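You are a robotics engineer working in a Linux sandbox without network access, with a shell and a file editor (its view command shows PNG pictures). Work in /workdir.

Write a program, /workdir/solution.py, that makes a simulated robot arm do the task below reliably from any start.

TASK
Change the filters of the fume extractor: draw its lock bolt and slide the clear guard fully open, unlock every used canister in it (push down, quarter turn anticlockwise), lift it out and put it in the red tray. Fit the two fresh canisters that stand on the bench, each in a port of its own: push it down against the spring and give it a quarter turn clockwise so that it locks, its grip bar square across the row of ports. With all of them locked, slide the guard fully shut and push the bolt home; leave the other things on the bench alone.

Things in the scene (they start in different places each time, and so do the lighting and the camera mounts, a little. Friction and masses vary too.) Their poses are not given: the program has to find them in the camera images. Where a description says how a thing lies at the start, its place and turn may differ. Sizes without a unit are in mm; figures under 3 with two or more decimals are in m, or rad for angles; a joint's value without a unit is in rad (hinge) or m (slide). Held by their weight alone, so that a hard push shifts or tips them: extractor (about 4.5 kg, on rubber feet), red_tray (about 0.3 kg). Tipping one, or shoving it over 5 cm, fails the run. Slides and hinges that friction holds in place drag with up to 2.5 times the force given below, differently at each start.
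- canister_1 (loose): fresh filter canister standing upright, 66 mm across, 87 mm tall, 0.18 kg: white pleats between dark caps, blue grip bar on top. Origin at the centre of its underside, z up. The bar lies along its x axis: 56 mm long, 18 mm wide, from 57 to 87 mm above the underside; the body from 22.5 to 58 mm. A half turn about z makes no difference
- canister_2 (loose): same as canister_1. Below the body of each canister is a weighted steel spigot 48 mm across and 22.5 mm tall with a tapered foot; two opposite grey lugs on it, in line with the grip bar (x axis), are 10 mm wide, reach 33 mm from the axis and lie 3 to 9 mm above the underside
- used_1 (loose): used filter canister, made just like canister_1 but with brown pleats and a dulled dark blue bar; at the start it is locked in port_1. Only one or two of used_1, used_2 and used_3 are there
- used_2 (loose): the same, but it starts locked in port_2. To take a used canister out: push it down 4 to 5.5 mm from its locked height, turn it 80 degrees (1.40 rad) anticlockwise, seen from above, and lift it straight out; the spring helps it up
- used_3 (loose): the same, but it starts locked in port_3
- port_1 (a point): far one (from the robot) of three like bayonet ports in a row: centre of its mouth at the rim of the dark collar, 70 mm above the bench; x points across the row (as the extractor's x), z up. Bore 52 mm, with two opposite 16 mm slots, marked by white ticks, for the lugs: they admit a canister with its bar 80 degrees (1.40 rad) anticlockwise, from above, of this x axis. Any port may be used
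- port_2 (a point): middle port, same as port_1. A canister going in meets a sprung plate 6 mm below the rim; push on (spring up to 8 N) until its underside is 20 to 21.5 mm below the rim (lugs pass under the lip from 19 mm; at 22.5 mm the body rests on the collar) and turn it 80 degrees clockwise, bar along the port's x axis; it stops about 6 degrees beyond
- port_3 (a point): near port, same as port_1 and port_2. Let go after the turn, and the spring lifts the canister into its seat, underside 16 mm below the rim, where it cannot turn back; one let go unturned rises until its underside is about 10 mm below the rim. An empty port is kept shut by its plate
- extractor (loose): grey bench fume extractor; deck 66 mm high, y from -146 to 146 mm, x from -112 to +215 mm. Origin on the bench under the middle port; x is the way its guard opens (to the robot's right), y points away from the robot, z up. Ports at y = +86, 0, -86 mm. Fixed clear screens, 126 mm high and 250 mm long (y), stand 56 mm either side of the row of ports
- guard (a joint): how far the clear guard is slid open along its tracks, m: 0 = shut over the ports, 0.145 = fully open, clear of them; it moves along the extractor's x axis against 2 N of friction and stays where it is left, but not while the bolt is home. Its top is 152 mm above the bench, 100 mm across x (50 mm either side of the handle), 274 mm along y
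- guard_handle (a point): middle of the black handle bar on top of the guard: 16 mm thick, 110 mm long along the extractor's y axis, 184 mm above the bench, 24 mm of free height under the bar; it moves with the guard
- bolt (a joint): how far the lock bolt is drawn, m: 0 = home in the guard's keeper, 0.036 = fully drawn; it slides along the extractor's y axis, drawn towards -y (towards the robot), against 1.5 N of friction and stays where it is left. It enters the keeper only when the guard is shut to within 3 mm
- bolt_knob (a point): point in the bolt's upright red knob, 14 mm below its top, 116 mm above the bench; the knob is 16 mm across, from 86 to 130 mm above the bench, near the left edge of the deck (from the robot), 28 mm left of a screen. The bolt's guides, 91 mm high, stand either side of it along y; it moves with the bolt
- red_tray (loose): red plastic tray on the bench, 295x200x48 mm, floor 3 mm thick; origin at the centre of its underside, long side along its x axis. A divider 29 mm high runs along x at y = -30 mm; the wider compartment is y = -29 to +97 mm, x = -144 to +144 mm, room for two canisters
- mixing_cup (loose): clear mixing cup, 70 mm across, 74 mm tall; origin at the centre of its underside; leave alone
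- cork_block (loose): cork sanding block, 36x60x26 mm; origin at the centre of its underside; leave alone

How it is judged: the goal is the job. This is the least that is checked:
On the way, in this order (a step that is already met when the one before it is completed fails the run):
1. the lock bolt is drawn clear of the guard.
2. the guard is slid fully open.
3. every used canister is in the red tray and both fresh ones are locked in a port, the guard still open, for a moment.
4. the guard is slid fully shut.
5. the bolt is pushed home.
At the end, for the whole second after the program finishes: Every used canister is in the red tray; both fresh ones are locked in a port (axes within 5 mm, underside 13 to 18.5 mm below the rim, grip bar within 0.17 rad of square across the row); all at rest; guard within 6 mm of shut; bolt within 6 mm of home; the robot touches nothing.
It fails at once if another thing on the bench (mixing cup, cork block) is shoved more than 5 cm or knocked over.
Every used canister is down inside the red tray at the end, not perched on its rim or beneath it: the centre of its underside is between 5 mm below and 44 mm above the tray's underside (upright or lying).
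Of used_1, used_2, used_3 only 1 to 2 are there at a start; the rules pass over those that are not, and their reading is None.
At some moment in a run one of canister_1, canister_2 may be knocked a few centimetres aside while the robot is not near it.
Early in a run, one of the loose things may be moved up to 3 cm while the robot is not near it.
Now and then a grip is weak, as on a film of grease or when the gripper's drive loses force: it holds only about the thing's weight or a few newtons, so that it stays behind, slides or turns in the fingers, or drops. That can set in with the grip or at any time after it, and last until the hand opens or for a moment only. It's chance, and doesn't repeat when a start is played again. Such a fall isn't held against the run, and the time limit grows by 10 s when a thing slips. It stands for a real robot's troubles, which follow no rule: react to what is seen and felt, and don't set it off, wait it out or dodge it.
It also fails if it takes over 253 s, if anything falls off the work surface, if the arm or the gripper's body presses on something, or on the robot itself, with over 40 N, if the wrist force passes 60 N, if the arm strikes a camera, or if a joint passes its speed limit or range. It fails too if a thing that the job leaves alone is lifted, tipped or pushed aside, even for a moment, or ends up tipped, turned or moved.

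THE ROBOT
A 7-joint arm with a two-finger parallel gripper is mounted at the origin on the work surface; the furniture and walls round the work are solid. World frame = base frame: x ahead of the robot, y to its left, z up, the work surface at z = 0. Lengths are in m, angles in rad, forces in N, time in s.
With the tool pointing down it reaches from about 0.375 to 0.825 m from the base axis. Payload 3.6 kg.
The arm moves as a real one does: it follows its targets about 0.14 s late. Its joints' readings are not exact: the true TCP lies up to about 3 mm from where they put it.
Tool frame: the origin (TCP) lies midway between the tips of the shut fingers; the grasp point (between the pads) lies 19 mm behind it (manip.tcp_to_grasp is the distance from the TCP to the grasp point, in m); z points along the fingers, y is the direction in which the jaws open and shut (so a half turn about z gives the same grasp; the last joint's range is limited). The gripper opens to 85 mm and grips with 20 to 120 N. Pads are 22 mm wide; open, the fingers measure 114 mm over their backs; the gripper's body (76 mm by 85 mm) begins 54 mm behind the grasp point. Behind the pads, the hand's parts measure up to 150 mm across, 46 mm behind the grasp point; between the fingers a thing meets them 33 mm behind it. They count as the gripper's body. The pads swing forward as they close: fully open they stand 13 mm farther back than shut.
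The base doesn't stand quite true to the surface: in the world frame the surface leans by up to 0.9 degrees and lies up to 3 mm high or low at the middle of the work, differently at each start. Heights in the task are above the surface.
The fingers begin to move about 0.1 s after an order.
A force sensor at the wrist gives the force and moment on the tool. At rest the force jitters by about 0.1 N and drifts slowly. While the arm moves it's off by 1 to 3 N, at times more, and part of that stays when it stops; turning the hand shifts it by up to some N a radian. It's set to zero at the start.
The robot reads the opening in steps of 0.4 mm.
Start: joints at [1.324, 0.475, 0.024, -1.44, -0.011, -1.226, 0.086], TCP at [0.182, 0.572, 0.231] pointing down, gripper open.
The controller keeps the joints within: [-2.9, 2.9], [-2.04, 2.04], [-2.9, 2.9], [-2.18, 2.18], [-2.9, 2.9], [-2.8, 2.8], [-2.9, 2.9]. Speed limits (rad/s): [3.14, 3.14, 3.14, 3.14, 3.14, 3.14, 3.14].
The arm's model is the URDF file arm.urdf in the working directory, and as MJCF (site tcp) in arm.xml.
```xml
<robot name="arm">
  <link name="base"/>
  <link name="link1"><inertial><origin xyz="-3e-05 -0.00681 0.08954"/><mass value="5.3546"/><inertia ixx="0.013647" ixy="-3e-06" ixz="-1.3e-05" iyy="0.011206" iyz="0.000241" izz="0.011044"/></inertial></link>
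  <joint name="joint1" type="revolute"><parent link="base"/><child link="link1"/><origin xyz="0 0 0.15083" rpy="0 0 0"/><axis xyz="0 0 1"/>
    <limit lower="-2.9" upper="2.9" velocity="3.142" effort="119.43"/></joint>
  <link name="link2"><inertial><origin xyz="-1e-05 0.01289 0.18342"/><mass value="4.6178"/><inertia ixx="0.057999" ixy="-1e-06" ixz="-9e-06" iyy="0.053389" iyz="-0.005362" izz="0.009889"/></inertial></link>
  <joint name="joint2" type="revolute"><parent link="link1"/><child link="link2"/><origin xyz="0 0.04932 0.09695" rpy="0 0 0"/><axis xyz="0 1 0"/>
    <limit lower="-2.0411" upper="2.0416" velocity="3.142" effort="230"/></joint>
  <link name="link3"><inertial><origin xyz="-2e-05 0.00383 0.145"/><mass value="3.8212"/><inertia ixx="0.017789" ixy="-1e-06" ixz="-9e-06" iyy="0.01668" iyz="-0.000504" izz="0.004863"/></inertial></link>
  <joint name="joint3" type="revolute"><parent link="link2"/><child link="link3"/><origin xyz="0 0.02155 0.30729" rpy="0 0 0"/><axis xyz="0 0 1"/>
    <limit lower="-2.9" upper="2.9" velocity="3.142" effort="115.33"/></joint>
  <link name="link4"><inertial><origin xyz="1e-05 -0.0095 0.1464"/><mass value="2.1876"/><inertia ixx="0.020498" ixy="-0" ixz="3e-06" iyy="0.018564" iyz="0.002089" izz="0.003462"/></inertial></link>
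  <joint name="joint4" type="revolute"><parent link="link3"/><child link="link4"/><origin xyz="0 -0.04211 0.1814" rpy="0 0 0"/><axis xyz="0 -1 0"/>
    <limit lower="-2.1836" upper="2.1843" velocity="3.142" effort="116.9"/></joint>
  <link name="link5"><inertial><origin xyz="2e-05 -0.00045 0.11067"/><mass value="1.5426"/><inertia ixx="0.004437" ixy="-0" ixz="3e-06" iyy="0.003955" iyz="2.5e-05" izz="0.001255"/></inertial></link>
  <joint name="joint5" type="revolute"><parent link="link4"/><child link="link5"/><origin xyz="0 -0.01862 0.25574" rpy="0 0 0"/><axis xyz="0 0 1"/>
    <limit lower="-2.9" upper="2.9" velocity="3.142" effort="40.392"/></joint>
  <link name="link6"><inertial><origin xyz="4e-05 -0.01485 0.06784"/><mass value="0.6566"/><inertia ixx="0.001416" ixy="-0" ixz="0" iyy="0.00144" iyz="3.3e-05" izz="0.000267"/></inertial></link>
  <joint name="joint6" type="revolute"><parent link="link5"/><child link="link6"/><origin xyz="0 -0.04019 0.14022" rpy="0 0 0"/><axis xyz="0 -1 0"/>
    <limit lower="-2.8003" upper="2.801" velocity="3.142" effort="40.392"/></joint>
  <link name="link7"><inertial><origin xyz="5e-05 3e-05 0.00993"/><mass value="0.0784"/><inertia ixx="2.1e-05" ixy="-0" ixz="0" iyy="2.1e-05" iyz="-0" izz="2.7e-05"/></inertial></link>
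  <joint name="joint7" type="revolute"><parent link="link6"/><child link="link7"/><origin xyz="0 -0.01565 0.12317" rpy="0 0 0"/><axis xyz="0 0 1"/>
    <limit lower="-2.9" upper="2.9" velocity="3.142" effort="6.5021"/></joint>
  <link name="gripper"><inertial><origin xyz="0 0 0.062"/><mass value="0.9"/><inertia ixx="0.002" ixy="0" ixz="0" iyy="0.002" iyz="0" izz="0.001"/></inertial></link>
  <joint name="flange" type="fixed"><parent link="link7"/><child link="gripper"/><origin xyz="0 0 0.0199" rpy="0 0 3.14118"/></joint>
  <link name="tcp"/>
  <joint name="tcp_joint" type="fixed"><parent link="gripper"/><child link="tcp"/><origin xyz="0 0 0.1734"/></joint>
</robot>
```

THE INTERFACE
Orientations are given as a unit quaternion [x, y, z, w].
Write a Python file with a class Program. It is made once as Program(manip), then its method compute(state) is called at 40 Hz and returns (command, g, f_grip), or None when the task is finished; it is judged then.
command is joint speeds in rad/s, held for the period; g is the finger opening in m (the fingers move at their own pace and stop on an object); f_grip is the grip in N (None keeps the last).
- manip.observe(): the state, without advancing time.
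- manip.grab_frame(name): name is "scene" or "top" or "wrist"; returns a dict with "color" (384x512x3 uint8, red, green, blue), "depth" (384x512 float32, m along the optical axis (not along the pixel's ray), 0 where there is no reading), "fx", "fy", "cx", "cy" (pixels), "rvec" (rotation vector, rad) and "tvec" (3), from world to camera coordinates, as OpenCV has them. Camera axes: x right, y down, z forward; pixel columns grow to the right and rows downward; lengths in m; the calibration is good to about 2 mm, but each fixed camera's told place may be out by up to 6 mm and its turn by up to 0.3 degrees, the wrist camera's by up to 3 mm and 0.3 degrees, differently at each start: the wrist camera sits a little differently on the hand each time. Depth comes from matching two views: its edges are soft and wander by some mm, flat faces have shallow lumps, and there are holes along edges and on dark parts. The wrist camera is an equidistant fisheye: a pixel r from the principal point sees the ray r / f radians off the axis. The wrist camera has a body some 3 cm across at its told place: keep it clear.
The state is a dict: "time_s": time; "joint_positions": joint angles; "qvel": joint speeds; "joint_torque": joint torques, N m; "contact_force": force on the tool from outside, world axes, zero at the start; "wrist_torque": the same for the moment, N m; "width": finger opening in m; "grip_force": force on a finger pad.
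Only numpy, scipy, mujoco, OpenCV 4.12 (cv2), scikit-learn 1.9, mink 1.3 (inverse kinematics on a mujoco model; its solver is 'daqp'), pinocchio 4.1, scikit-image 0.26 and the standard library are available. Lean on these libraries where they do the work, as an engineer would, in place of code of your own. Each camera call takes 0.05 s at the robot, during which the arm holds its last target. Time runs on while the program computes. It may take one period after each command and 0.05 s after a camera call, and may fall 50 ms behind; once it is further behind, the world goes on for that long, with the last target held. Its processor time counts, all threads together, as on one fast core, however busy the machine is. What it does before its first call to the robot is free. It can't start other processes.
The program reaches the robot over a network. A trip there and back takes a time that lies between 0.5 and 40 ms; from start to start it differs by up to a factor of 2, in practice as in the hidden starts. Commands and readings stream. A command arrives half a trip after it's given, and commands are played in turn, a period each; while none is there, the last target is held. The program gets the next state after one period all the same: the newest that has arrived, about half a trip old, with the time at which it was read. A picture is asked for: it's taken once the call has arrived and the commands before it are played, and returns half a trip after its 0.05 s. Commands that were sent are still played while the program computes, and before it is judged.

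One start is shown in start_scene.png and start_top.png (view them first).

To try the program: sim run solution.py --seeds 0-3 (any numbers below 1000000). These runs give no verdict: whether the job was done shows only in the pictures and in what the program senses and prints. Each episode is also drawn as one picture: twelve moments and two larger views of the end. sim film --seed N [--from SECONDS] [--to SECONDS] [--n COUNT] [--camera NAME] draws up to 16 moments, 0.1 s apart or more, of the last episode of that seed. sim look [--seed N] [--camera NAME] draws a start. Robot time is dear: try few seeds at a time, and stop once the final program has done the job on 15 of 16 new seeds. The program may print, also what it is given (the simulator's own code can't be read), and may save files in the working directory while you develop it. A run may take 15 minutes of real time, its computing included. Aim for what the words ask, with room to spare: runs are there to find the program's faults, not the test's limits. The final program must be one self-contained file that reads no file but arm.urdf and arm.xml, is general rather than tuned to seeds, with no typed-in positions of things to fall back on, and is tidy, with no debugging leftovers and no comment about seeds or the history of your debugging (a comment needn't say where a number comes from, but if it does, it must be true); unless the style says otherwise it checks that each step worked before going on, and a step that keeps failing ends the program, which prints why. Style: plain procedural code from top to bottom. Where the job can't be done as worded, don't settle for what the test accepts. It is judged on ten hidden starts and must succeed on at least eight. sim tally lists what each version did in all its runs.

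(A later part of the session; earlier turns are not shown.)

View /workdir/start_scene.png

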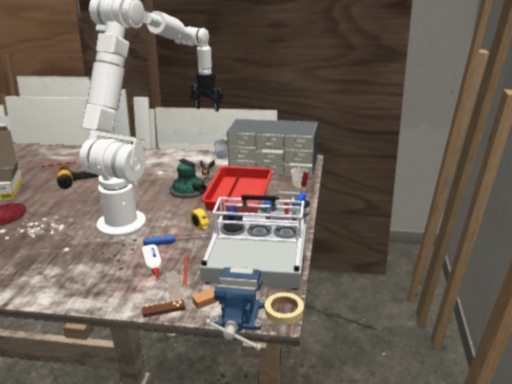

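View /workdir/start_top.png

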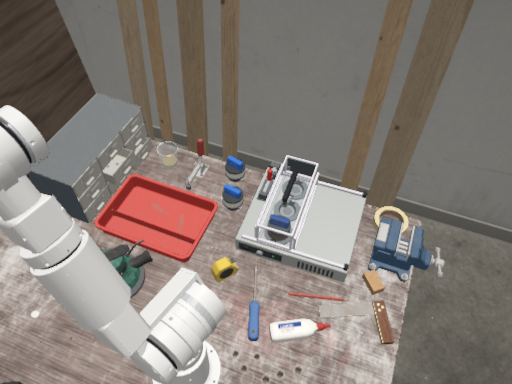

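```bash
cd /workdir; cat > solution.py <<'E'
"""Change the filter canisters of the fume extractor.

The steps are generators in which every yield is one control period; job() at the end calls them
in order.  Lengths are in m.  Poses are in the bench frame: the base frame levelled to the measured
bench, with z = 0 on its surface.
"""
from itertools import product
from types import SimpleNamespace

import cv2
import mink
import mujoco
import numpy as np
from scipy import ndimage
from scipy.optimize import least_squares
from scipy.spatial.transform import Rotation

DT = 0.025
TRIES = 4
UP = np.array([0.0, 0.0, 1.0])

# The directions in which a move gives way to forces, as projection matrices.
STIFF, LEVEL, ALL_WAYS = np.zeros((3, 3)), np.diag([1.0, 1.0, 0.0]), np.eye(3)

# Sizes of the things.
GUARD_TOP, GUARD_SIZE, GUARD_TRAVEL, HANDLE_HEIGHT = 0.152, (0.100, 0.274), 0.145, 0.184
KNOB_TOP, KNOB_X, BOLT_TRAVEL, KNOB_AND_HANDLE_WIDTH = 0.130, -0.084, 0.036, 0.016
RIM, COLLAR_RADIUS, PORT_Y = 0.070, 0.0407, (0.086, 0.0, -0.086)
LOCKED_DEPTH, TURNING_DEPTH, QUARTER_TURN = 0.016, 0.02075, np.radians(80)
CANISTER_TOP, BAR_MIDDLE, BAR_LENGTH, BAR_WIDTH = 0.087, 0.072, 0.056, 0.018
BODY_TOP, BODY_RADIUS, SPIGOT_TOP, SPIGOT_RADIUS = 0.058, 0.033, 0.0225, 0.024
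TRAY_RIM, TRAY_LENGTH, TRAY_WIDTH, TRAY_DIVIDER_Y, TRAY_WIDE_Y = 0.048, 0.295, 0.200, -0.030, 0.034

# How the hand works.  At the travel height a carried canister clears the extractor.
TRAVEL_HEIGHT, SURVEY_HEIGHT = 0.225, 0.255
JAWS_AJAR, JAWS_WIDE, PLAY = 0.034, 0.085, 0.004
GRIP_DEPTH, GRIP_FORCE = 0.022, 70

# Least blueness() of a grip bar, least redness() of knob and tray, and the height map's grid.
BLUE, RED = 0.3, 0.3
CELL, MAP_CELLS = 0.004, 500

robot = SimpleNamespace()


class Failure(Exception):
    """A step that cannot be completed."""


def report(text):
    print(f"[{robot.state['time_s']:5.1f} s] {text}")


# ---------------------------------------------------------------- geometry

def heading(yaw):
    return np.array([np.cos(yaw), np.sin(yaw), 0.0])


def bearing(vector):
    return np.arctan2(vector[1], vector[0])


def at_height(point, z):
    return np.array([point[0], point[1], z])


def gap(a, b):
    """Level distance between two points."""
    return np.hypot(a[0] - b[0], a[1] - b[1])


def nearest_half_turn(yaw, wanted):
    """The angle that equals yaw up to half turns and lies nearest to the wanted one."""
    return wanted + (yaw - wanted + np.pi / 2) % np.pi - np.pi / 2


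def turned(rotation_vector):
    return Rotation.from_rotvec(rotation_vector).as_matrix()


def pointing_down(yaw):
    """Tool orientation with the fingers down and the tool's x (the camera's side) along yaw."""
    return np.column_stack([heading(yaw), heading(yaw - np.pi / 2), -UP])


def place_on(thing, x, y, z=0.0):
    """A point given in the frame of the extractor, the guard or the tray."""
    return thing.centre + x * heading(thing.yaw) + y * heading(thing.yaw + np.pi / 2) + z * UP


def seen_from(thing, point):
    """A point's x and y in the frame of the extractor, the guard or the tray."""
    offset = point - thing.centre
    return offset @ heading(thing.yaw), offset @ heading(thing.yaw + np.pi / 2)


# ---------------------------------------------------------------- motion

def tool_pose():
    """Position and orientation of the TCP from the joint readings."""
    robot.data.qpos[:] = robot.state["joint_positions"]
    mujoco.mj_kinematics(robot.model, robot.data)
    site = robot.data.site("tcp")
    return robot.tilt.T @ (site.xpos - robot.origin), robot.tilt.T @ site.xmat.reshape(3, 3)


def force():
    """Force on the tool, counted from the last settle()."""
    return robot.tilt.T @ (robot.state["contact_force"] - robot.tare)


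def harder_than(limit):
    return lambda: np.linalg.norm(force()) > limit


def solve_joints(joints, position, rotation, steps):
    """Step a configuration towards a tool pose.  Returns the error that is left."""
    robot.tool_task.set_target(mink.SE3.from_rotation_and_translation(
        mink.SO3.from_matrix(robot.tilt @ rotation), robot.tilt @ position + robot.origin))
    for _ in range(steps):
        speeds = mink.solve_ik(joints, [robot.tool_task, robot.elbow_task], DT, "daqp",
                               damping=1e-6, limits=robot.limits)
        joints.integrate_inplace(speeds, DT)
    return np.linalg.norm(robot.tool_task.compute_error(joints))


def tick(position, rotation):
    """Send the tool's target to the given pose for one period."""
    robot.position, robot.rotation = position, rotation
    before = robot.joints.q
    solve_joints(robot.joints, position, rotation, 2)
    yield (robot.joints.q - before) / DT, robot.opening, robot.grip


def give_way(soft):
    """One period's shift that eases the force along the directions in soft."""
    push = soft @ force()
    size = np.linalg.norm(push)
    return push / max(size, 1e-9) * np.clip(size - 2.5, 0.0, 25.0) * 2.5e-4 * DT


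def pause(seconds, soft=STIFF):
    for _ in range(round(seconds / DT)):
        yield from tick(robot.position + give_way(soft), robot.rotation)


def move(position, rotation=None, speed=0.3, turn_rate=1.4, soft=STIFF, stop=lambda: False):
    """Smooth straight move.  If stop() cuts it short, stay where the tool is and return False."""
    start, start_rotation = robot.position, robot.rotation
    rotation = start_rotation if rotation is None else rotation
    turn = Rotation.from_matrix(rotation @ start_rotation.T).as_rotvec()
    length, angle = np.linalg.norm(position - start), np.linalg.norm(turn)
    seconds = max(1.6 * length / speed, 1.6 * angle / turn_rate, np.sqrt(7 * length),
                  np.sqrt(angle), 0.2)
    shift = np.zeros(3)
    for u in np.linspace(0, 1, int(seconds / DT) + 2)[1:]:
        if stop():
            yield from tick(*tool_pose())
            yield from pause(0.2)
            return False
        shift = shift + give_way(soft)
        s = u ** 3 * (10 - 15 * u + 6 * u * u)
        yield from tick(start + s * (position - start) + shift, turned(s * turn) @ start_rotation)
    return True


def feel(direction, reach, limit, speed, soft=STIFF):
    """Creep along direction until the force against it passes limit.  False if it never did."""
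    for _ in range(round(reach / speed / DT)):
        if -force() @ direction > limit:
            return True
        yield from tick(robot.position + direction * speed * DT + give_way(soft), robot.rotation)
    return False


def come_to_rest():
    yield from pause(0.3)
    for _ in range(15):
        before = tool_pose()[0]
        yield from pause(0.1)
        if np.linalg.norm(tool_pose()[0] - before) < 1e-4:
            return


def take_readings_as_target():
    robot.joints.update(robot.state["joint_positions"])
    robot.position, robot.rotation = tool_pose()


def settle():
    """In free air: take out the arm's standing error and zero the force."""
    yield from come_to_rest()
    goal = robot.position, robot.rotation
    take_readings_as_target()
    yield from move(*goal)
    yield from pause(0.25)
    readings = []
    for _ in range(6):
        yield from pause(DT)
        readings.append(robot.state["contact_force"])
    robot.tare = np.mean(readings, axis=0)


def swing(position, rotation):
    """Move freely; a long turn is split so that the last joint takes the way within its range."""
    yaws = bearing(robot.rotation[:, 0]), bearing(rotation[:, 0])
    if abs(yaws[1] - yaws[0]) > 2.6:
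        yield from move((robot.position + position) / 2, pointing_down(np.mean(yaws)))
    yield from move(position, rotation)


def rise(height=TRAVEL_HEIGHT):
    if robot.position[2] < height - 0.001:
        yield from move(at_height(robot.position, height))


def travel(point, yaw):
    """Go over a point, fingers down, at a height that clears the extractor."""
    yield from rise()
    yield from swing(at_height(point, max(point[2], TRAVEL_HEIGHT)), pointing_down(yaw))


def set_jaws(opening, grip=GRIP_FORCE, soft=STIFF):
    """Work the fingers and wait until they have stopped."""
    robot.opening, robot.grip = opening, grip
    yield from pause(0.25, soft)
    for _ in range(20):
        before = robot.state["width"]
        yield from pause(0.15, soft)
        if abs(robot.state["width"] - before) < 5e-4:
            return


# ---------------------------------------------------------------- pictures

def look(camera="wrist"):
    """A picture with every pixel's ray and point in the bench frame."""
    frame = robot.manip.grab_frame(camera)
    to_camera = turned(np.ravel(frame["rvec"]))
    eye = robot.tilt.T @ (-to_camera.T @ np.ravel(frame["tvec"]) - robot.origin)
    rows, columns = np.indices(frame["depth"].shape, dtype=np.float32)
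    x, y = (columns - frame["cx"]) / frame["fx"], (rows - frame["cy"]) / frame["fy"]
    if camera == "wrist":
        eye = eye + robot.rotation @ robot.eye_error
        angle = np.hypot(x, y) + 1e-9
        x, y = x * np.tan(angle) / angle, y * np.tan(angle) / angle
    axes = to_camera @ robot.tilt
    rays = np.dstack([x, y, np.ones_like(x)]) @ axes
    points = eye + rays * frame["depth"][..., None]
    points[frame["depth"] <= 0] = np.nan
    return SimpleNamespace(frame=frame, eye=eye, axes=axes, rays=rays, points=points,
                           height=points[..., 2], colour=frame["color"].astype(np.float32))


def look_down_on(point, yaw, height=TRAVEL_HEIGHT):
    """Put the wrist camera straight above a point and take a picture."""
    yield from travel(at_height(point - pointing_down(yaw) @ robot.eye_on_tool, height), yaw)
    yield from come_to_rest()
    return look()


def plan_view(view, centre, half_size, step=0.0005):
    """The wrist picture resampled on the level plane through centre: colours and their places."""
    offsets = np.arange(-half_size, half_size + step / 2, step)
    places = centre + np.dstack([*np.meshgrid(offsets, offsets), np.zeros((len(offsets),) * 2)])
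    seen = (places - view.eye) @ view.axes.T
    aside = np.hypot(seen[..., 0], seen[..., 1]) + 1e-12
    scale = np.arctan2(aside, seen[..., 2]) / aside
    columns = view.frame["cx"] + view.frame["fx"] * scale * seen[..., 0]
    rows = view.frame["cy"] + view.frame["fy"] * scale * seen[..., 1]
    return cv2.remap(view.colour, columns.astype(np.float32), rows.astype(np.float32),
                     cv2.INTER_LINEAR), places


def redness(colour):
    return (colour[..., 0] - colour[..., 1:].max(-1)) / (colour.max(-1) + 20)


def blueness(colour):
    return (colour[..., 2] - colour[..., 0]) / (colour.max(-1) + 20)


def parts_of(mask, least=1):
    """The connected parts of a mask that have enough pixels, largest first."""
    labels, _ = ndimage.label(mask)
    sizes = np.bincount(labels.ravel())
    return [labels == k for k in np.argsort(-sizes) if k and sizes[k] >= least]


def bounding_box(points):
    """Centre, (width, length) and direction of the long side of the smallest level rectangle."""
    (x, y), size, degrees = cv2.minAreaRect(points[:, :2].astype(np.float32))
    return np.array([x, y, 0.0]), np.sort(size), np.radians(degrees + 90 * (size[0] < size[1]))


def fit_plane(points):
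    """Coefficients of z = a x + b y + c, with outliers left out."""
    rows, keep = np.c_[points[:, :2], np.ones(len(points))], np.ones(len(points), bool)
    for tolerance in (0.004, 0.002, 0.002, 0.002):
        plane = np.linalg.lstsq(rows[keep], points[keep, 2], rcond=None)[0]
        keep = abs(rows @ plane - points[:, 2]) < tolerance
    return plane


# ---------------------------------------------------------------- finding things

def find_guard(view, tolerance=0.005):
    """The guard's top: its centre, the yaw of the extractor's x axis and its points."""
    flat = ndimage.binary_opening(abs(view.height - GUARD_TOP) < tolerance)
    joined = ndimage.binary_opening(ndimage.binary_closing(flat, iterations=2), iterations=3)
    for part in parts_of(joined, 300):
        points = view.points[part & flat]
        centre, size, yaw = bounding_box(points)
        if np.all(abs(size - GUARD_SIZE) < 0.04):
            yaw = nearest_half_turn(yaw, bearing(centre)) - np.pi / 2
            return SimpleNamespace(centre=centre, yaw=yaw, points=points)
    raise Failure("the guard is not to be seen")


def find_knob(view, extractor):
    """Top of the bolt's knob."""
    red = (redness(view.colour) > RED) & (abs(view.height - KNOB_TOP) < 0.015)
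    for part in parts_of(red, 30):
        top = np.median(view.points[part], axis=0)
        if abs(seen_from(extractor, top)[0] - KNOB_X) < 0.045:
            colour, places = plan_view(view, at_height(top, KNOB_TOP), 0.02)
            return places[parts_of(redness(colour) > RED)[0]].mean(axis=0)
    raise Failure("the bolt's knob is not to be seen")


def find_collar(view, near):
    """Centre of an empty port, from the edge between its collar and the paler deck; or None."""
    step, half_size = 0.0005, 0.055
    angles = np.linspace(0, 2 * np.pi, 90, endpoint=False)
    spokes = np.c_[np.cos(angles), np.sin(angles)]
    radii = COLLAR_RADIUS + np.arange(-0.007, 0.007, step / 2)
    where = (spokes[:, None] * radii[:, None] + half_size) / step
    for _ in range(2):
        grey = plan_view(view, near, half_size, step)[0].mean(axis=-1)
        profiles = ndimage.map_coordinates(grey, [where[..., 1], where[..., 0]], order=1)
        edges = radii[ndimage.gaussian_filter1d(profiles, 2, axis=1, order=1).argmax(axis=1)]
        fit = least_squares(lambda circle: spokes @ circle[:2] + circle[2] - edges,
                            [0, 0, COLLAR_RADIUS], loss="cauchy", f_scale=0.0003, x_scale=0.001)
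        near = at_height(near[:2] + fit.x[:2], RIM)
    return near if np.mean(abs(fit.fun) < 0.0007) > 0.6 else None


def find_tray(view):
    """Centre and yaw of the tray, with its y axis towards the wider compartment."""
    red = (redness(view.colour) > RED) & (view.height < TRAY_RIM + 0.015)
    for part in parts_of(ndimage.binary_closing(red, iterations=2), 1500):
        points, rays = view.points[part & red], view.rays[part & red]
        centre, _, yaw = bounding_box(view.eye + rays * (TRAY_RIM - view.eye[2]) / rays[:, 2:])
        x, y = seen_from(SimpleNamespace(centre=centre, yaw=yaw), points)
        strips = [points[(abs(x) < 0.12) & (abs(y - side * TRAY_DIVIDER_Y) < 0.012), 2]
                  for side in (1, -1)]
        if min(map(len, strips)) > 0:
            return SimpleNamespace(centre=centre,
                                   yaw=yaw + np.pi * (strips[1].mean() > strips[0].mean()))
    raise Failure("the tray is not to be seen")


def blue_patches(view):
    """Every blue patch within reach that may be a grip bar: its points, middle and hue."""
    blue = (blueness(view.colour) > BLUE) & (view.height > 0.004) & (view.height < 0.21)
    patches = []
    for part in parts_of(ndimage.binary_closing(blue), 100):
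        points, (r, g, b) = view.points[part & blue], view.colour[part & blue].T
        patches.append(SimpleNamespace(points=points, middle=np.median(points, axis=0),
                                       hue=np.median((g - r) / (b - r))))
    return [patch for patch in patches if patch.hue < 0.7 and np.hypot(*patch.middle[:2]) > 0.3]


def patch_near(view, point):
    patches = [patch for patch in blue_patches(view) if gap(patch.middle, point) < 0.04]
    return min(patches, key=lambda patch: gap(patch.middle, point), default=None)


def describe_bar(view, patch):
    """A grip bar seen from above: centre of its top, its yaw and whether it stands upright."""
    top = patch.points[patch.points[:, 2] > np.percentile(patch.points[:, 2], 85) - 0.004]
    colour, places = plan_view(view, at_height(top.mean(axis=0), np.percentile(top[:, 2], 65)), 0.04)
    excess = colour[..., 2] - colour[..., 0]
    outline = places[parts_of(excess >= 0.5 * np.percentile(excess, 95))[0]]
    spread, axes = np.linalg.eigh(np.cov(outline[:, :2].T))
    size_error = np.sqrt(12 * abs(spread)) - [BAR_WIDTH, BAR_LENGTH]
    upright = np.hypot(*fit_plane(top)[:2]) < 0.12 and np.all(abs(size_error) < [0.005, 0.008])
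    return SimpleNamespace(top=outline.mean(axis=0), yaw=bearing(axes[:, 1]), upright=upright)


def distance_to_solid(beyond):
    """Signed distance to a box or cylinder, given how far points lie beyond each of its faces."""
    return np.linalg.norm(np.maximum(beyond, 0), axis=1) + np.minimum(beyond.max(axis=1), 0)


def distance_to_bar(local):
    return distance_to_solid(abs(local - BAR_MIDDLE * UP)
                             - [BAR_LENGTH / 2, BAR_WIDTH / 2, CANISTER_TOP - BAR_MIDDLE])


def distance_to_body(local):
    radius, z = np.hypot(local[:, 0], local[:, 1]), local[:, 2]
    return np.minimum(distance_to_solid(np.c_[radius - BODY_RADIUS, z - BODY_TOP, SPIGOT_TOP - z]),
                      distance_to_solid(np.c_[radius - SPIGOT_RADIUS, z - BODY_TOP, -z]))


def fit_canister(view, patch):
    """Pose of a canister however it lies, from fitting its shape round a blue patch; or None."""
    around = ((np.linalg.norm(view.points - patch.middle, axis=-1) < 0.08) & (view.height > 0.008)
              & (blueness(view.colour) < BLUE) & (redness(view.colour) < RED))
    bar = patch.points[::len(patch.points) // 150 + 1]
    body = view.points[around][::around.sum() // 400 + 1]

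    def misfit(pose):
        rotation = turned(pose[3:])
        return np.r_[distance_to_bar((bar - pose[:3]) @ rotation + BAR_MIDDLE * UP),
                     distance_to_body((body - pose[:3]) @ rotation + BAR_MIDDLE * UP)]

    fits = []
    for along in np.linalg.svd(bar - bar.mean(axis=0), full_matrices=False)[2][:2]:
        upright = Rotation.align_vectors([along, UP], [[1, 0, 0], UP], weights=[np.inf, 1])[0]
        for roll in (-1.4, -0.7, 0.0, 0.7, 1.4):
            guess = np.r_[patch.middle - 0.008 * UP,
                          (upright * Rotation.from_rotvec([roll, 0, 0])).as_rotvec()]
            fits.append(least_squares(misfit, guess, loss="arctan", f_scale=0.003,
                                      x_scale=[0.03] * 3 + [1] * 3, max_nfev=25))
    best = min(fits, key=lambda fit: fit.cost)
    close, rotation = abs(best.fun) < 0.0025, turned(best.x[3:])
    if close[:len(bar)].mean() < 0.6 or close[len(bar):].sum() < 20:
        return None
    return SimpleNamespace(underside=best.x[:3] - BAR_MIDDLE * rotation[:, 2], rotation=rotation)


def bar_in_hand():
    """How the bar sits in the jaws: its top's centre in the tool frame and its pitch; or None."""
    view = look()
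    position, rotation = tool_pose()
    points = (view.points - position) @ rotation
    x, y, z = np.moveaxis(points, -1, 0)
    between = (abs(x) < 0.05) & (abs(y) < 0.005) & (abs(z) < 0.045)
    middle = between & (x > -0.01) & (x < 0.015) & (blueness(view.colour) > BLUE)
    if middle.sum() < 200 or not jaws_hold(BAR_WIDTH):
        return None
    slope, _, level = fit_plane(points[middle] * [1, 0, 1])
    pitch = -np.arctan(slope)
    lean = turned([0, pitch, 0])
    along, _, below = ((points[between] - level * UP) @ lean).T
    end = along[(below > 0.005) & (below < 0.022) & (along > 0.01)]
    shift = np.median(end) - BAR_LENGTH / 2 if len(end) > 20 else 0.0
    return SimpleNamespace(top=level * UP + shift * lean[:, 0], pitch=pitch)


def jaws_hold(width):
    return abs(robot.state["width"] - width) < 0.0045


def sits_true(held):
    """Whether the bar sits in the jaws as it is meant to be gripped."""
    return (held is not None and abs(held.pitch) < 0.06 and abs(held.top[0]) < 0.003
            and abs(held.top[2] + GRIP_DEPTH) < 0.0016)


# ---------------------------------------------------------------- room for the hand

def map_cells(points):
    cells = np.round(points[:, :2] / CELL).astype(int) + MAP_CELLS // 2
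    return tuple(np.clip(cells, 0, MAP_CELLS - 1).T)


def height_map(view, canister=None):
    """Greatest height in every cell (-inf where unseen), leaving out the hand and a canister."""
    left_out = ndimage.binary_dilation(view.height > TRAVEL_HEIGHT - 0.012, iterations=7)
    if canister is not None:
        local = (view.points.reshape(-1, 3) - canister.underside) @ canister.rotation
        own = np.minimum(distance_to_bar(local), distance_to_body(local)) < 0.004
        left_out |= ndimage.binary_dilation(own.reshape(left_out.shape), iterations=4)
    points = view.points[~left_out & (view.height > -0.02)]
    heights = np.full((MAP_CELLS, MAP_CELLS), -np.inf)
    np.maximum.at(heights, map_cells(points), points[:, 2])
    return heights


def free_spots(heights):
    """Points on the bench or the tray's floor, and the radius of bare level ground round each."""
    bare = ndimage.binary_closing(abs(heights) < 0.012) & (heights < 0.012)
    room = ndimage.distance_transform_edt(bare) * CELL
    cells = np.nonzero((room > BODY_RADIUS + 0.004) & np.isfinite(heights))
    return np.c_[(np.transpose(cells) - MAP_CELLS // 2) * CELL, heights[cells]], room[cells]


def pad_setback(width):
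    """How far the fingertips stand behind the TCP at an opening."""
    return 0.013 * (width / JAWS_WIDE) ** 2


def hand_points(width):
    """Points in the tool frame that fill the hand as it closes on a thing of the given width."""
    inner, tip = width / 2 + 2 * PLAY, pad_setback(width)
    boxes = [(0.011, width / 2, inner + 0.015, tip, 0.060),      # fingers
             (0.020, 0.010, inner + 0.036, tip + 0.047, 0.075),  # links
             (0.020, 0.0, 0.075, 0.075, 0.110),                  # knuckles
             (0.038, 0.0, 0.043, 0.073, 0.170),                  # body
             (0.050, 0.0, 0.050, 0.170, 0.300)]                  # wrist
    points = [robot.eye_on_tool + list(product(np.linspace(-0.025, 0.025, 6), repeat=3))]
    for half_x, y_from, y_to, front, back in boxes:
        grid = np.array(list(product(np.linspace(-half_x, half_x, 7), np.linspace(y_from, y_to, 8),
                                     np.linspace(-back, -front, 8))))
        points += [grid, grid * [1, -1, 1]]
    return np.vstack(points)


def clearance(heights, hand, position, rotation):
    """Least height of the hand over what is beneath it, at a pose and on the way in to it."""
    points = np.vstack([position + (hand - back * UP) @ rotation.T for back in (0.0, 0.02, 0.05)])
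    return np.min(points[:, 2] - np.maximum(heights[map_cells(points)], 0.0))


def best_reachable(options):
    """The cheapest option whose pose the arm can take, away from the wrist's singularity."""
    def reaches(position, rotation):
        joints = mink.Configuration(robot.model, robot.joints.q)
        return solve_joints(joints, position, rotation, 80) < 0.002 and joints.q[5] < -0.3

    for option in sorted(options, key=lambda option: option.cost)[:40]:
        position, rotation = option.position, option.rotation
        if (abs(bearing(rotation[:, 0]) - bearing(position)) < 1.9 and reaches(position, rotation)
                and reaches(position - 0.05 * rotation[:, 2], rotation)):
            return option
    return None


def plan_grip(canister, heights):
    """A grip on the bar of a fallen or hemmed-in canister: across it or on its ends, at a slant."""
    axis, options = canister.rotation[:, 2], []
    for jaw, width in ((canister.rotation[:, 1], BAR_WIDTH), (canister.rotation[:, 0], BAR_LENGTH)):
        hand = hand_points(width)
        for slant, side in product(np.radians(np.arange(-48, 49, 12)), (1, -1)):
            ahead = -turned(slant * jaw) @ axis
            rotation = np.column_stack([np.cross(side * jaw, ahead), side * jaw, ahead])
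            position = (canister.underside + (BAR_MIDDLE + 0.001) * axis
                        + (pad_setback(width) + 0.005) * ahead)
            tilt, room = np.arccos(-ahead[2]), clearance(heights, hand, position, rotation)
            if tilt < 1.0 and room > -0.006:
                options.append(SimpleNamespace(
                    position=position, rotation=rotation, width=width,
                    cost=tilt + 0.4 * abs(slant) + 5 * width + 100 * max(0.008 - room, 0)))
    return best_reachable(options)


def plan_set_down(canister, grip, heights, spots):
    """A tool pose that stands the gripped canister upright on one of the spots."""
    hand, options = hand_points(grip.width), []
    for (rank, spot), yaw in product(enumerate(spots), np.radians(np.arange(0, 360, 20))):
        righting = turned(yaw * UP) @ canister.rotation.T
        position = spot + righting @ (grip.position - canister.underside)
        rotation = righting @ grip.rotation
        room = clearance(heights, hand, position, rotation)
        turn = abs(bearing(rotation[:, 0]) - bearing(position))
        if room > 0.004 and turn < 1.9:
            options.append(SimpleNamespace(position=position, rotation=rotation,
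                                           cost=0.1 * (rank + turn) + 50 * max(0.02 - room, 0)))
    return best_reachable(options)


# ---------------------------------------------------------------- measuring the extractor

def measure_knob(extractor, yaw):
    """Top of the bolt's knob, seen from straight above.  Updates extractor.knob_y."""
    knob = place_on(extractor, KNOB_X, extractor.knob_y)
    for _ in range(TRIES):
        view = yield from look_down_on(knob, yaw)
        knob = find_knob(view, extractor)
        if gap(knob, view.eye) < 0.008:
            break
    extractor.knob_y = seen_from(extractor, knob)[1]
    return knob


def measure_extractor(extractor):
    """Update the extractor's pose and where its guard and bolt stand."""
    guard = find_guard((yield from look_down_on(place_on(extractor, extractor.guard_x, 0),
                                                extractor.yaw, SURVEY_HEIGHT)))
    extractor.centre = place_on(guard, seen_from(guard, extractor.centre)[0], 0)
    extractor.yaw = guard.yaw
    knob = yield from measure_knob(extractor, extractor.yaw)
    extractor.guard_x = KNOB_X - seen_from(guard, knob)[0]
    extractor.centre = place_on(guard, -extractor.guard_x, 0)


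def survey():
    """Find extractor and tray, the lean of the bench and the wrist camera's sideways error."""
    yield from come_to_rest()
    take_readings_as_target()
    robot.eye_on_tool = robot.rotation.T @ (look().eye - robot.position)
    view = look("top")
    guard, tray = find_guard(view, tolerance=0.018), find_tray(view)
    extractor = SimpleNamespace(centre=guard.centre, yaw=guard.yaw, guard_x=0.0, knob_y=0.0)
    yield from rise(robot.position[2] + 0.08)
    yield from swing(at_height(guard.centre, robot.position[2]), pointing_down(guard.yaw + np.pi))

    # Errors that turn with the hand change sign between two views half a turn apart.
    for _ in range(TRIES):
        planes, knobs, yaws = [], [], (extractor.yaw + np.pi, extractor.yaw)
        for yaw in yaws:
            view = yield from look_down_on(extractor.centre, yaw, SURVEY_HEIGHT)
            guard = find_guard(view, tolerance=0.010)
            extractor.centre, extractor.yaw = guard.centre, guard.yaw
            planes.append(fit_plane(guard.points))
            knobs.append((yield from measure_knob(extractor, yaw)))
        if gap(*knobs) < 0.013:
            break
    else:
        raise Failure("two views of the bolt's knob keep disagreeing")
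    robot.eye_error = pointing_down(yaws[1]).T @ (knobs[0] - knobs[1]) / 2

    slope_x, slope_y, height = np.mean(planes, axis=0)
    robot.tilt = Rotation.align_vectors([[-slope_x, -slope_y, 1.0]], [UP])[0].as_matrix()
    robot.origin = (height - GUARD_TOP) * UP
    robot.position = robot.tilt.T @ (robot.position - robot.origin)
    robot.rotation = robot.tilt.T @ robot.rotation
    yield from measure_extractor(extractor)
    return extractor, tray


# ---------------------------------------------------------------- bolt and guard

def slide(grip_point, yaw, direction, distance):
    """Push a knob or handle along direction against its stop.

    The jaws close round it with some play: clamped on a guided part, the arm would load it across
    its track.
    """
    robot.opening = JAWS_AJAR
    yield from travel(grip_point, yaw)
    yield from move(grip_point + 0.04 * UP)
    yield from settle()
    if (yield from move(grip_point, speed=0.08, stop=harder_than(12))):
        yield from set_jaws(KNOB_AND_HANDLE_WIDTH + 2 * PLAY, grip=40)
        yield from move(grip_point + direction * max(distance + PLAY - 0.004, 0), speed=0.1,
                        stop=harder_than(16))
        yield from feel(direction, 0.015, 11, 0.008)
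        yield from move(robot.position - direction * (PLAY + 0.001))
        yield from set_jaws(JAWS_AJAR)
    yield from rise()


def set_bolt(extractor, goal, name):
    """Slide the bolt until its knob stands at y = goal on the extractor."""
    way = np.sign(goal - extractor.knob_y)
    for _ in range(TRIES):
        yield from slide(place_on(extractor, KNOB_X, extractor.knob_y, KNOB_TOP - 0.027),
                         extractor.yaw, way * heading(extractor.yaw + np.pi / 2),
                         way * (goal - extractor.knob_y))
        extractor.knob_y = goal
        yield from measure_knob(extractor, extractor.yaw)
        error = abs(goal - extractor.knob_y)
        if error < 0.003:
            report(f"bolt {name}, to within {error * 1000:.1f} mm")
            return
        yield from measure_extractor(extractor)
    raise Failure(f"the bolt cannot be {name}")


def set_guard(extractor, goal, name):
    """Slide the guard until it stands at x = goal on the extractor."""
    way = np.sign(goal - extractor.guard_x)
    for _ in range(TRIES):
        yield from slide(place_on(extractor, extractor.guard_x, 0, HANDLE_HEIGHT - 0.016),
                         extractor.yaw + np.pi / 2, way * heading(extractor.yaw),
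                         way * (goal - extractor.guard_x))
        extractor.guard_x = seen_from(extractor, robot.position)[0]
        yield from measure_extractor(extractor)
        error = abs(goal - extractor.guard_x)
        if error < 0.0025:
            report(f"guard {name}, to within {error * 1000:.1f} mm")
            return
    raise Failure(f"the guard cannot be slid {name}")


# ---------------------------------------------------------------- checking on canisters

def look_at_bar(near, yaw):
    """A picture from straight above the blue patch near a point, and that patch or None."""
    for _ in range(TRIES):
        view = yield from look_down_on(near, yaw)
        patch = patch_near(view, near)
        if patch is None or gap(patch.middle, view.eye) < 0.01:
            break
        near = patch.middle
    return view, patch


def inspect_port(extractor, y):
    """Centre of the mouth of the port at y, and the upright bar over it or None."""
    for first_look in (True, False):
        port = place_on(extractor, 0, y, RIM)
        view, patch = yield from look_at_bar(port, extractor.yaw + QUARTER_TURN / 2)
        if patch is not None:
            bar = describe_bar(view, patch)
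            return port, bar if bar.upright else None
        collar = find_collar(view, port)
        if collar is not None:
            extractor.centre = extractor.centre + collar - port
            return collar, None
        if first_look:
            yield from measure_extractor(extractor)
    return port, None


def bar_angle(extractor, bar):
    """How far a bar is turned anticlockwise from its locked position."""
    return nearest_half_turn(bar.yaw - extractor.yaw, QUARTER_TURN / 2)


def depth_in_port(bar):
    """How far the underside of the canister with this bar is below the ports' rim."""
    return RIM + CANISTER_TOP - bar.top[2]


def inspect_tray(extractor, tray):
    """Update the tray's pose, the bars of the canisters down in it and its free spots."""
    for _ in range(TRIES):
        view = yield from look_down_on(place_on(tray, 0, 0), extractor.yaw + np.pi / 2, SURVEY_HEIGHT)
        vars(tray).update(vars(find_tray(view)))
        if gap(tray.centre, view.eye) < 0.05:
            break

    def inside(point):
        x, y = seen_from(tray, point)
        return abs(x) < TRAY_LENGTH / 2 and abs(y) < TRAY_WIDTH / 2

    tray.bars = []
    for patch in blue_patches(view):
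        canister = fit_canister(view, patch) if inside(patch.middle) else None
        if canister and inside(canister.underside) and canister.underside[2] < TRAY_RIM - 0.01:
            tray.bars.append(patch.middle)

    tray.heights = height_map(view)
    spots, room = free_spots(tray.heights)
    x, y = seen_from(tray, spots)
    wide = (abs(x) < TRAY_LENGTH / 2 - 0.05) & (abs(y - TRAY_WIDE_Y) < 0.015)
    merit = np.minimum(room, 0.048) - 0.02 * gap(spots.T, extractor.centre) - 0.1 * abs(y - TRAY_WIDE_Y)
    tray.spots = spots[wide][np.argsort(-merit[wide])][:200:20]


def search_places(extractor, tray):
    """Places to look down on: the bench beside the bolt, the ports, the tray and before them."""
    beside_bolt = (tray.centre + place_on(extractor, KNOB_X, 2 * GUARD_SIZE[1] / 2)) / 2
    return [beside_bolt, extractor.centre, tray.centre, place_on(extractor, KNOB_X, -GUARD_SIZE[1] / 2)]


def find_canister(extractor, places, wanted):
    """Look from each place for a canister whose patch is wanted: picture, patch and pose."""
    yaw = extractor.yaw + np.pi / 2
    for place in places:
        patches = blue_patches((yield from look_down_on(place, yaw, SURVEY_HEIGHT)))
        for guess in sorted(filter(wanted, patches), key=lambda patch: gap(patch.middle, place)):
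            if seen_from(extractor, guess.middle)[0] > GUARD_TRAVEL:
                continue
            view, patch = yield from look_at_bar(guess.middle, yaw)
            canister = fit_canister(view, patch) if patch is not None and wanted(patch) else None
            if canister is not None:
                return view, patch, canister
    raise Failure("a canister is nowhere to be seen")


def apart_from(patch, points):
    return all(gap(patch.middle, point) > 0.025 for point in points)


# ---------------------------------------------------------------- handling canisters

def grip_lost():
    return robot.state["width"] < BAR_WIDTH - 0.006


def let_go():
    yield from set_jaws(np.clip(robot.state["width"] + 4 * PLAY, JAWS_AJAR, JAWS_WIDE))
    yield from move(robot.position - 0.035 * robot.rotation[:, 2])
    yield from rise()


def close_on(position, rotation, width):
    """Come in along the fingers and grip a thing of the given width.  True if the jaws hold it."""
    robot.opening = width + 4 * PLAY
    before = position - 0.035 * rotation[:, 2]
    yield from rise()
    yield from swing(at_height(before, max(robot.position[2], TRAVEL_HEIGHT)), rotation)
    yield from move(before)
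    yield from settle()
    if not (yield from move(position, speed=0.07, stop=harder_than(10))):
        return False
    yield from set_jaws(0.0, soft=LEVEL)
    return jaws_hold(width)


def take_hold(bar, yaw):
    """Grip an upright canister by its bar.  If that fails, let go and return False."""
    if (yield from close_on(bar.top - GRIP_DEPTH * UP, pointing_down(yaw), BAR_WIDTH)):
        return True
    report("no hold on the canister")
    yield from let_go()
    return False


def press_and_turn(yaw):
    """Push the held canister down against its port's spring and turn it.  True if all went well."""
    depth = RIM - TURNING_DEPTH + CANISTER_TOP - GRIP_DEPTH
    pressed = yield from move(at_height(robot.position, depth), speed=0.015, soft=LEVEL,
                              stop=harder_than(20))
    yield from pause(0.3, LEVEL)
    if pressed and sits_true(bar_in_hand()):
        twist = robot.state["wrist_torque"][2]

        def jammed():
            return (abs(robot.state["wrist_torque"][2] - twist) > 0.8 or np.linalg.norm(force()) > 25
                    or not jaws_hold(BAR_WIDTH))

        if (yield from move(robot.position, pointing_down(yaw), turn_rate=1.2, soft=LEVEL, stop=jammed)):
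            yield from pause(0.35, LEVEL)
            if sits_true(bar_in_hand()):
                return True
    report("the canister slipped or stuck in its port")
    return False


def lift():
    """Draw the held canister up clear of any port.  If it lags, put it back and let go."""
    start = robot.position[2]
    if (yield from move(robot.position + 0.012 * UP, speed=0.04, soft=LEVEL, stop=harder_than(16))):
        yield from pause(0.25)
        if (sits_true(bar_in_hand()) and robot.state["grip_force"] > GRIP_FORCE / 2
                and (yield from move(robot.position + 0.014 * UP, speed=0.05, soft=LEVEL,
                                     stop=harder_than(16)))):
            return True
    report("the canister did not come up with the hand")
    yield from feel(-UP, max(robot.position[2] - start, 0), 4, 0.02)
    yield from let_go()
    return False


def carry(underside, yaw):
    """Bring the held canister's underside to a point, however it has shifted in the jaws."""
    yield from travel(underside, yaw)
    yield from pause(0.15)
    held = bar_in_hand() or SimpleNamespace(top=-GRIP_DEPTH * UP, pitch=0.0)
    for _ in range(2):
        rotation = pointing_down(yaw) @ turned([0, -held.pitch if abs(held.pitch) > 0.025 else 0, 0])
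        if not (yield from move(underside + CANISTER_TOP * UP - rotation @ held.top, rotation,
                                stop=lambda: grip_lost() or np.linalg.norm(force()) > 15)):
            break
        yield from settle()
        planned, held = held, bar_in_hand() or held
        if np.linalg.norm(held.top - planned.top) < 0.001:
            break
    if grip_lost():
        report("the canister dropped from the hand")
    return not grip_lost()


def stand_up(view, canister, heights, spots):
    """Pick up a fallen or hemmed-in canister and stand it on one of the spots."""
    report(f"moving a canister that leans {np.degrees(np.arccos(canister.rotation[2, 2])):.0f} degrees")
    grip = plan_grip(canister, height_map(view, canister))
    if grip is None:
        raise Failure("there is no room to grip a canister where it lies")
    goal = plan_set_down(canister, grip, heights, spots)
    if goal is None:
        raise Failure("there is no room to stand a canister up")
    yield from rise(SURVEY_HEIGHT)
    if ((yield from close_on(grip.position, grip.rotation, grip.width))
            and (yield from move(robot.position + 0.04 * UP, speed=0.06, soft=LEVEL, stop=harder_than(20)))
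            and not grip_lost()):
        yield from rise(SURVEY_HEIGHT)
        yield from swing(at_height(goal.position, SURVEY_HEIGHT), goal.rotation)
        if (yield from move(goal.position + 0.015 * UP, speed=0.2,
                            stop=lambda: grip_lost() or np.linalg.norm(force()) > 15)):
            yield from settle()
            yield from feel(-UP, 0.03, 4, 0.015)
    yield from let_go()


# ---------------------------------------------------------------- used canisters out

def find_used(extractor):
    """The y of every port with a canister in it, and the hue that parts used from fresh bars."""
    view = yield from look_down_on(extractor.centre, extractor.yaw)
    patches = {y: patch_near(view, place_on(extractor, 0, y)) for y in PORT_Y}
    hues = {y: patch.hue for y, patch in patches.items() if patch is not None}
    if not hues:
        raise Failure("no used canister is to be seen")
    return list(hues), np.mean(list(hues.values())) + 0.06


def remove_used(extractor, tray, y, still_in_ports, hue_limit):
    """Unlock the used canister in the port at y and put it in the tray."""
    wanted_in_tray = len(tray.bars) + 1
    for _ in range(TRIES + 1):
        if len(tray.spots) == 0:
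            raise Failure("there is no room in the tray")
        _, bar = yield from inspect_port(extractor, y)
        if bar is None:
            leave = tray.bars + [place_on(extractor, 0, other) for other in still_in_ports]
            view, _, canister = yield from find_canister(
                extractor, search_places(extractor, tray),
                lambda patch: patch.hue < hue_limit and apart_from(patch, leave))
            yield from stand_up(view, canister, tray.heights, tray.spots)
        else:
            if not (yield from take_hold(bar, extractor.yaw + bar_angle(extractor, bar))):
                continue
            if depth_in_port(bar) > 0.006 and not (yield from press_and_turn(extractor.yaw + QUARTER_TURN)):
                yield from let_go()
                continue
            if not (yield from lift()):
                continue
            if (yield from carry(tray.spots[0] + 0.007 * UP, extractor.yaw + np.pi / 2)):
                yield from feel(-UP, 0.018, 4, 0.015)
            yield from let_go()
        yield from inspect_tray(extractor, tray)
        if len(tray.bars) >= wanted_in_tray:
            report("used canister in the tray")
            return
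    raise Failure("a used canister cannot be got into the tray")


# ---------------------------------------------------------------- fresh canisters in

def fetch_fresh(extractor, tray, places, wanted):
    """Find a fresh canister, stand it up in the clear if need be, and lift it by its bar."""
    for _ in range(TRIES + 1):
        view, patch, canister = yield from find_canister(extractor, places, wanted)
        bar = describe_bar(view, patch)
        yaw = nearest_half_turn(bar.yaw, extractor.yaw + QUARTER_TURN)
        room = clearance(height_map(view, canister), hand_points(BAR_WIDTH),
                         bar.top - GRIP_DEPTH * UP, pointing_down(yaw))
        if bar.upright and room > 0:
            if (yield from take_hold(bar, yaw)) and (yield from lift()):
                return
            places = [bar.top] + places
        else:
            beside_bolt = search_places(extractor, tray)[0]
            heights = height_map((yield from look_down_on(beside_bolt, extractor.yaw + np.pi / 2,
                                                          SURVEY_HEIGHT)))
            spots, room = free_spots(heights)
            merit = np.minimum(room, 0.06) - 0.1 * gap(spots.T, beside_bolt)
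            yield from stand_up(view, canister, heights, spots[np.argsort(-merit)][:400:20])
            places = [robot.position] + places
    raise Failure("a fresh canister cannot be picked up")


def fit_fresh(extractor, tray, y, already_fitted, hue_limit):
    """Lock a fresh canister in the port at y."""
    leave = tray.bars + [place_on(extractor, 0, other) for other in already_fitted]
    places = search_places(extractor, tray)
    for _ in range(TRIES + 2):
        port, bar = yield from inspect_port(extractor, y)
        if bar is not None and depth_in_port(bar) > 0.006:
            depth, angle = depth_in_port(bar), bar_angle(extractor, bar)
            if abs(depth - LOCKED_DEPTH) < 0.0018 and abs(angle) < 0.1 and gap(bar.top, port) < 0.005:
                report(f"fresh canister locked, {depth * 1000:.1f} mm deep and "
                       f"{np.degrees(angle):.1f} degrees from square")
                return
            if (yield from take_hold(bar, extractor.yaw + angle)):
                yield from press_and_turn(extractor.yaw)
                yield from let_go()
            continue
        yield from fetch_fresh(extractor, tray, places,
                               lambda patch: patch.hue > hue_limit and apart_from(patch, leave))
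        if (yield from carry(port + 0.005 * UP, extractor.yaw + QUARTER_TURN)):
            if (yield from feel(-UP, 0.017, 12, 0.015, LEVEL)):
                report("the canister did not enter the port")
            elif sits_true(bar_in_hand()):
                yield from press_and_turn(extractor.yaw)
        yield from let_go()
        places = [extractor.centre] + search_places(extractor, tray)
    raise Failure("a fresh canister cannot be locked")


# ---------------------------------------------------------------- the job

def job():
    extractor, tray = yield from survey()
    bolt_home = extractor.knob_y
    yield from set_bolt(extractor, bolt_home - BOLT_TRAVEL, "drawn")
    yield from set_guard(extractor, GUARD_TRAVEL, "open")

    used_ports, hue_limit = yield from find_used(extractor)
    yield from inspect_tray(extractor, tray)
    for k, y in enumerate(used_ports):
        yield from remove_used(extractor, tray, y, used_ports[k + 1:], hue_limit)

    fresh_ports = PORT_Y[1:]
    for k, y in enumerate(fresh_ports):
        yield from fit_fresh(extractor, tray, y, fresh_ports[:k], hue_limit)

    yield from measure_extractor(extractor)
    yield from set_guard(extractor, 0.0, "shut")
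    yield from set_bolt(extractor, bolt_home, "pushed home")
    report("filters changed")


class Program:
    def __init__(self, manip):
        model = mujoco.MjModel.from_xml_path("arm.xml")
        robot.manip, robot.model, robot.data = manip, model, mujoco.MjData(model)
        robot.joints = mink.Configuration(model)
        robot.tool_task = mink.FrameTask("tcp", "site", position_cost=1.0, orientation_cost=0.5)
        robot.elbow_task = mink.PostureTask(model, cost=[0, 0, 0.01, 0, 0, 0, 0])
        robot.elbow_task.set_target(np.zeros(7))
        # A period has two solver steps, so the joints run at up to twice this speed limit.
        robot.limits = [mink.ConfigurationLimit(model, min_distance_from_limits=0.03),
                        mink.VelocityLimit(model, {f"joint{k}": 1.2 for k in range(1, 8)})]
        robot.tilt, robot.origin = np.eye(3), np.zeros(3)
        robot.tare, robot.eye_error = np.zeros(3), np.zeros(3)
        robot.opening, robot.grip = JAWS_WIDE, GRIP_FORCE
        robot.state = manip.observe()
        take_readings_as_target()
        self.steps = job()

    def compute(self, state):
        robot.state = state
        try:
            return next(self.steps, None)
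        except Failure as failure:
            report(f"giving up: {failure}")
            return None
E
cat >> dev/harness.py <<'E'
def _wrap(name,fmt):
    f=globals()[name]
    def g(*a,**k):
        r=f(*a,**k)
        try: t=fmt(r,a)
        except Exception as e: t=str(r)
        if t: report('    '+name+' '+t)
        return r
    globals()[name]=g
_wrap('bar_in_hand',lambda r,a:'' if sits_true(r) else f"{r} w {robot.state['width']:.4f} g {robot.state['grip_force']:.0f}")
_wrap('describe_bar',lambda r,a:f'{r.top} {r.upright} hue {a[1].hue:.2f}')
_wrap('fit_canister',lambda r,a:f'{r.underside} axis {r.rotation[:,2]} hue {a[1].hue:.2f}' if r.rotation[2,2]<.99 else '')
_wrap('plan_grip',lambda r,a:f'{r.position} z {r.rotation[:,2]} x {r.rotation[:,0]} w {r.width} cost {r.cost:.2f}')
_wrap('plan_set_down',lambda r,a:f'{r.position} z {r.rotation[:,2]} x {r.rotation[:,0]} cost {r.cost:.2f}')
_wrap('find_collar',lambda r,a:'' if gap(r,a[1])<.0015 else f'{r-a[1]}')
E
cat > dev/mk.sh <<'E'
cd /workdir; cat solution.py dev/harness.py "$@" > dev/t.py
E
OMP_NUM_THREADS=1 python - <<'E'
exec(open('dev/off.py').read())
import time
m=load('solution.py')
V,L=pickle.load(open('data/r19907_86.pkl','rb'))
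m.Program(types.SimpleNamespace(observe=lambda:V[-1]['state']));m.robot.eye_on_tool=np.array([.074,.02,-.142])
ims=[]
for t in (19.8,32.3,44.0):
    v=min(V,key=lambda v:abs(v['t']-t));w=view(m,v)
    H0=m.height_map(w);sp,room=m.free_spots(H0);print(len(sp),room.max())
    im=cm(np.maximum(H0,-1),-.02,.15,np.isfinite(H0));im[m.map_cells(sp)]=255;ims.append(cv2.resize(im[300:440,190:370][::-1,::-1],None,fx=4,fy=4,interpolation=0))
    for p in m.blue_patches(w):
        if p.middle[2]>.14: continue
        c=m.fit_canister(w,p);t0=time.time();H=m.height_map(w,c);b=m.describe_bar(w,p)
        print(p.middle,b.upright,m.clearance(H,m.hand_points(.018),b.top-.022*m.UP,m.pointing_down(b.yaw)),m.clearance(H,m.hand_points(.018),b.top-.022*m.UP,m.pointing_down(b.yaw+1.57)))
        g=m.plan_grip(c,H);t1=time.time();print('  grip',g and (g.rotation[:,2],g.width,g.cost),t1-t0)
        if g:
            merit=np.minimum(room,.06)-.1*m.gap(sp.T,[.57,.15]);s=m.plan_set_down(c,g,H0,sp[np.argsort(-merit)][:400:20]);print('  set',s and (s.position,s.rotation[:,2],s.cost),time.time()-t1)
cv2.imwrite('m.png',np.hstack(ims))
E
```

View /workdir/m.png

```text
2361 0.09674709297958259
[0.5309 0.1119 0.0848] True 0.06414221563508746 0.06145355782285693
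  grip (array([-0.0099, -0.0071, -0.9999]), 0.018, np.float64(0.102158476774417)) 0.11585021018981934
  set (array([0.62  , 0.12  , 0.0663]), array([ 0.,  0., -1.]), np.float64(0.015788139080185132)) 0.1585073471069336
[0.6293 0.1986 0.0839] True 0.024014935743668975 -0.013434168605193905
  grip (array([ 0.0154,  0.0022, -0.9999]), 0.018, np.float64(0.10557810129471629)) 0.10411190986633301
  set (array([0.62  , 0.12  , 0.0663]), array([ 0., -0., -1.]), np.float64(0.015788139080185143)) 0.17478322982788086
1718 0.09674709297958259
[0.6331 0.2035 0.0847] True 0.019143129604277997 -0.013384349850810953
  grip (array([-0.0089, -0.0052, -0.9999]), 0.018, np.float64(0.1002748439713565)) 0.09873723983764648
  set (array([0.564 , 0.132 , 0.0656]), array([ 0., -0., -1.]), np.float64(0.011916142226696118)) 0.17284440994262695
[0.4426 0.0874 0.1092] False 0.05766217425636752 0.049127987684725566
  grip (array([-0.0318, -0.3336, -0.9422]), 0.018, np.float64(0.4316809997494889)) 0.10073685646057129
  set (array([0.564 , 0.132 , 0.0656]), array([-0.,  0., -1.]), np.float64(0.011916142226696111)) 0.17341375350952148
2500 0.1
[0.5059 0.1448 0.0569] False 0.04705559065166424 0.04770836552959693
  grip (array([-0.4917, -0.2101, -0.8451]), 0.056, np.float64(1.1792387265157616)) 0.1053318977355957
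  set (array([0.5802, 0.1614, 0.0656]), array([-0.7319,  0.129 , -0.6691]), np.float64(0.044580555593928706)) 0.1664590835571289
[0.4267 0.0796 0.112 ] False 0.07938551120951487 0.051351471164091195
  grip (array([-0.0225, -0.3215, -0.9466]), 0.018, np.float64(0.4181329181314404)) 0.0985879898071289
  set (array([0.588 , 0.16  , 0.0672]), array([ 0.,  0., -1.]), np.float64(0.008338950642325482)) 0.16381359100341797
```

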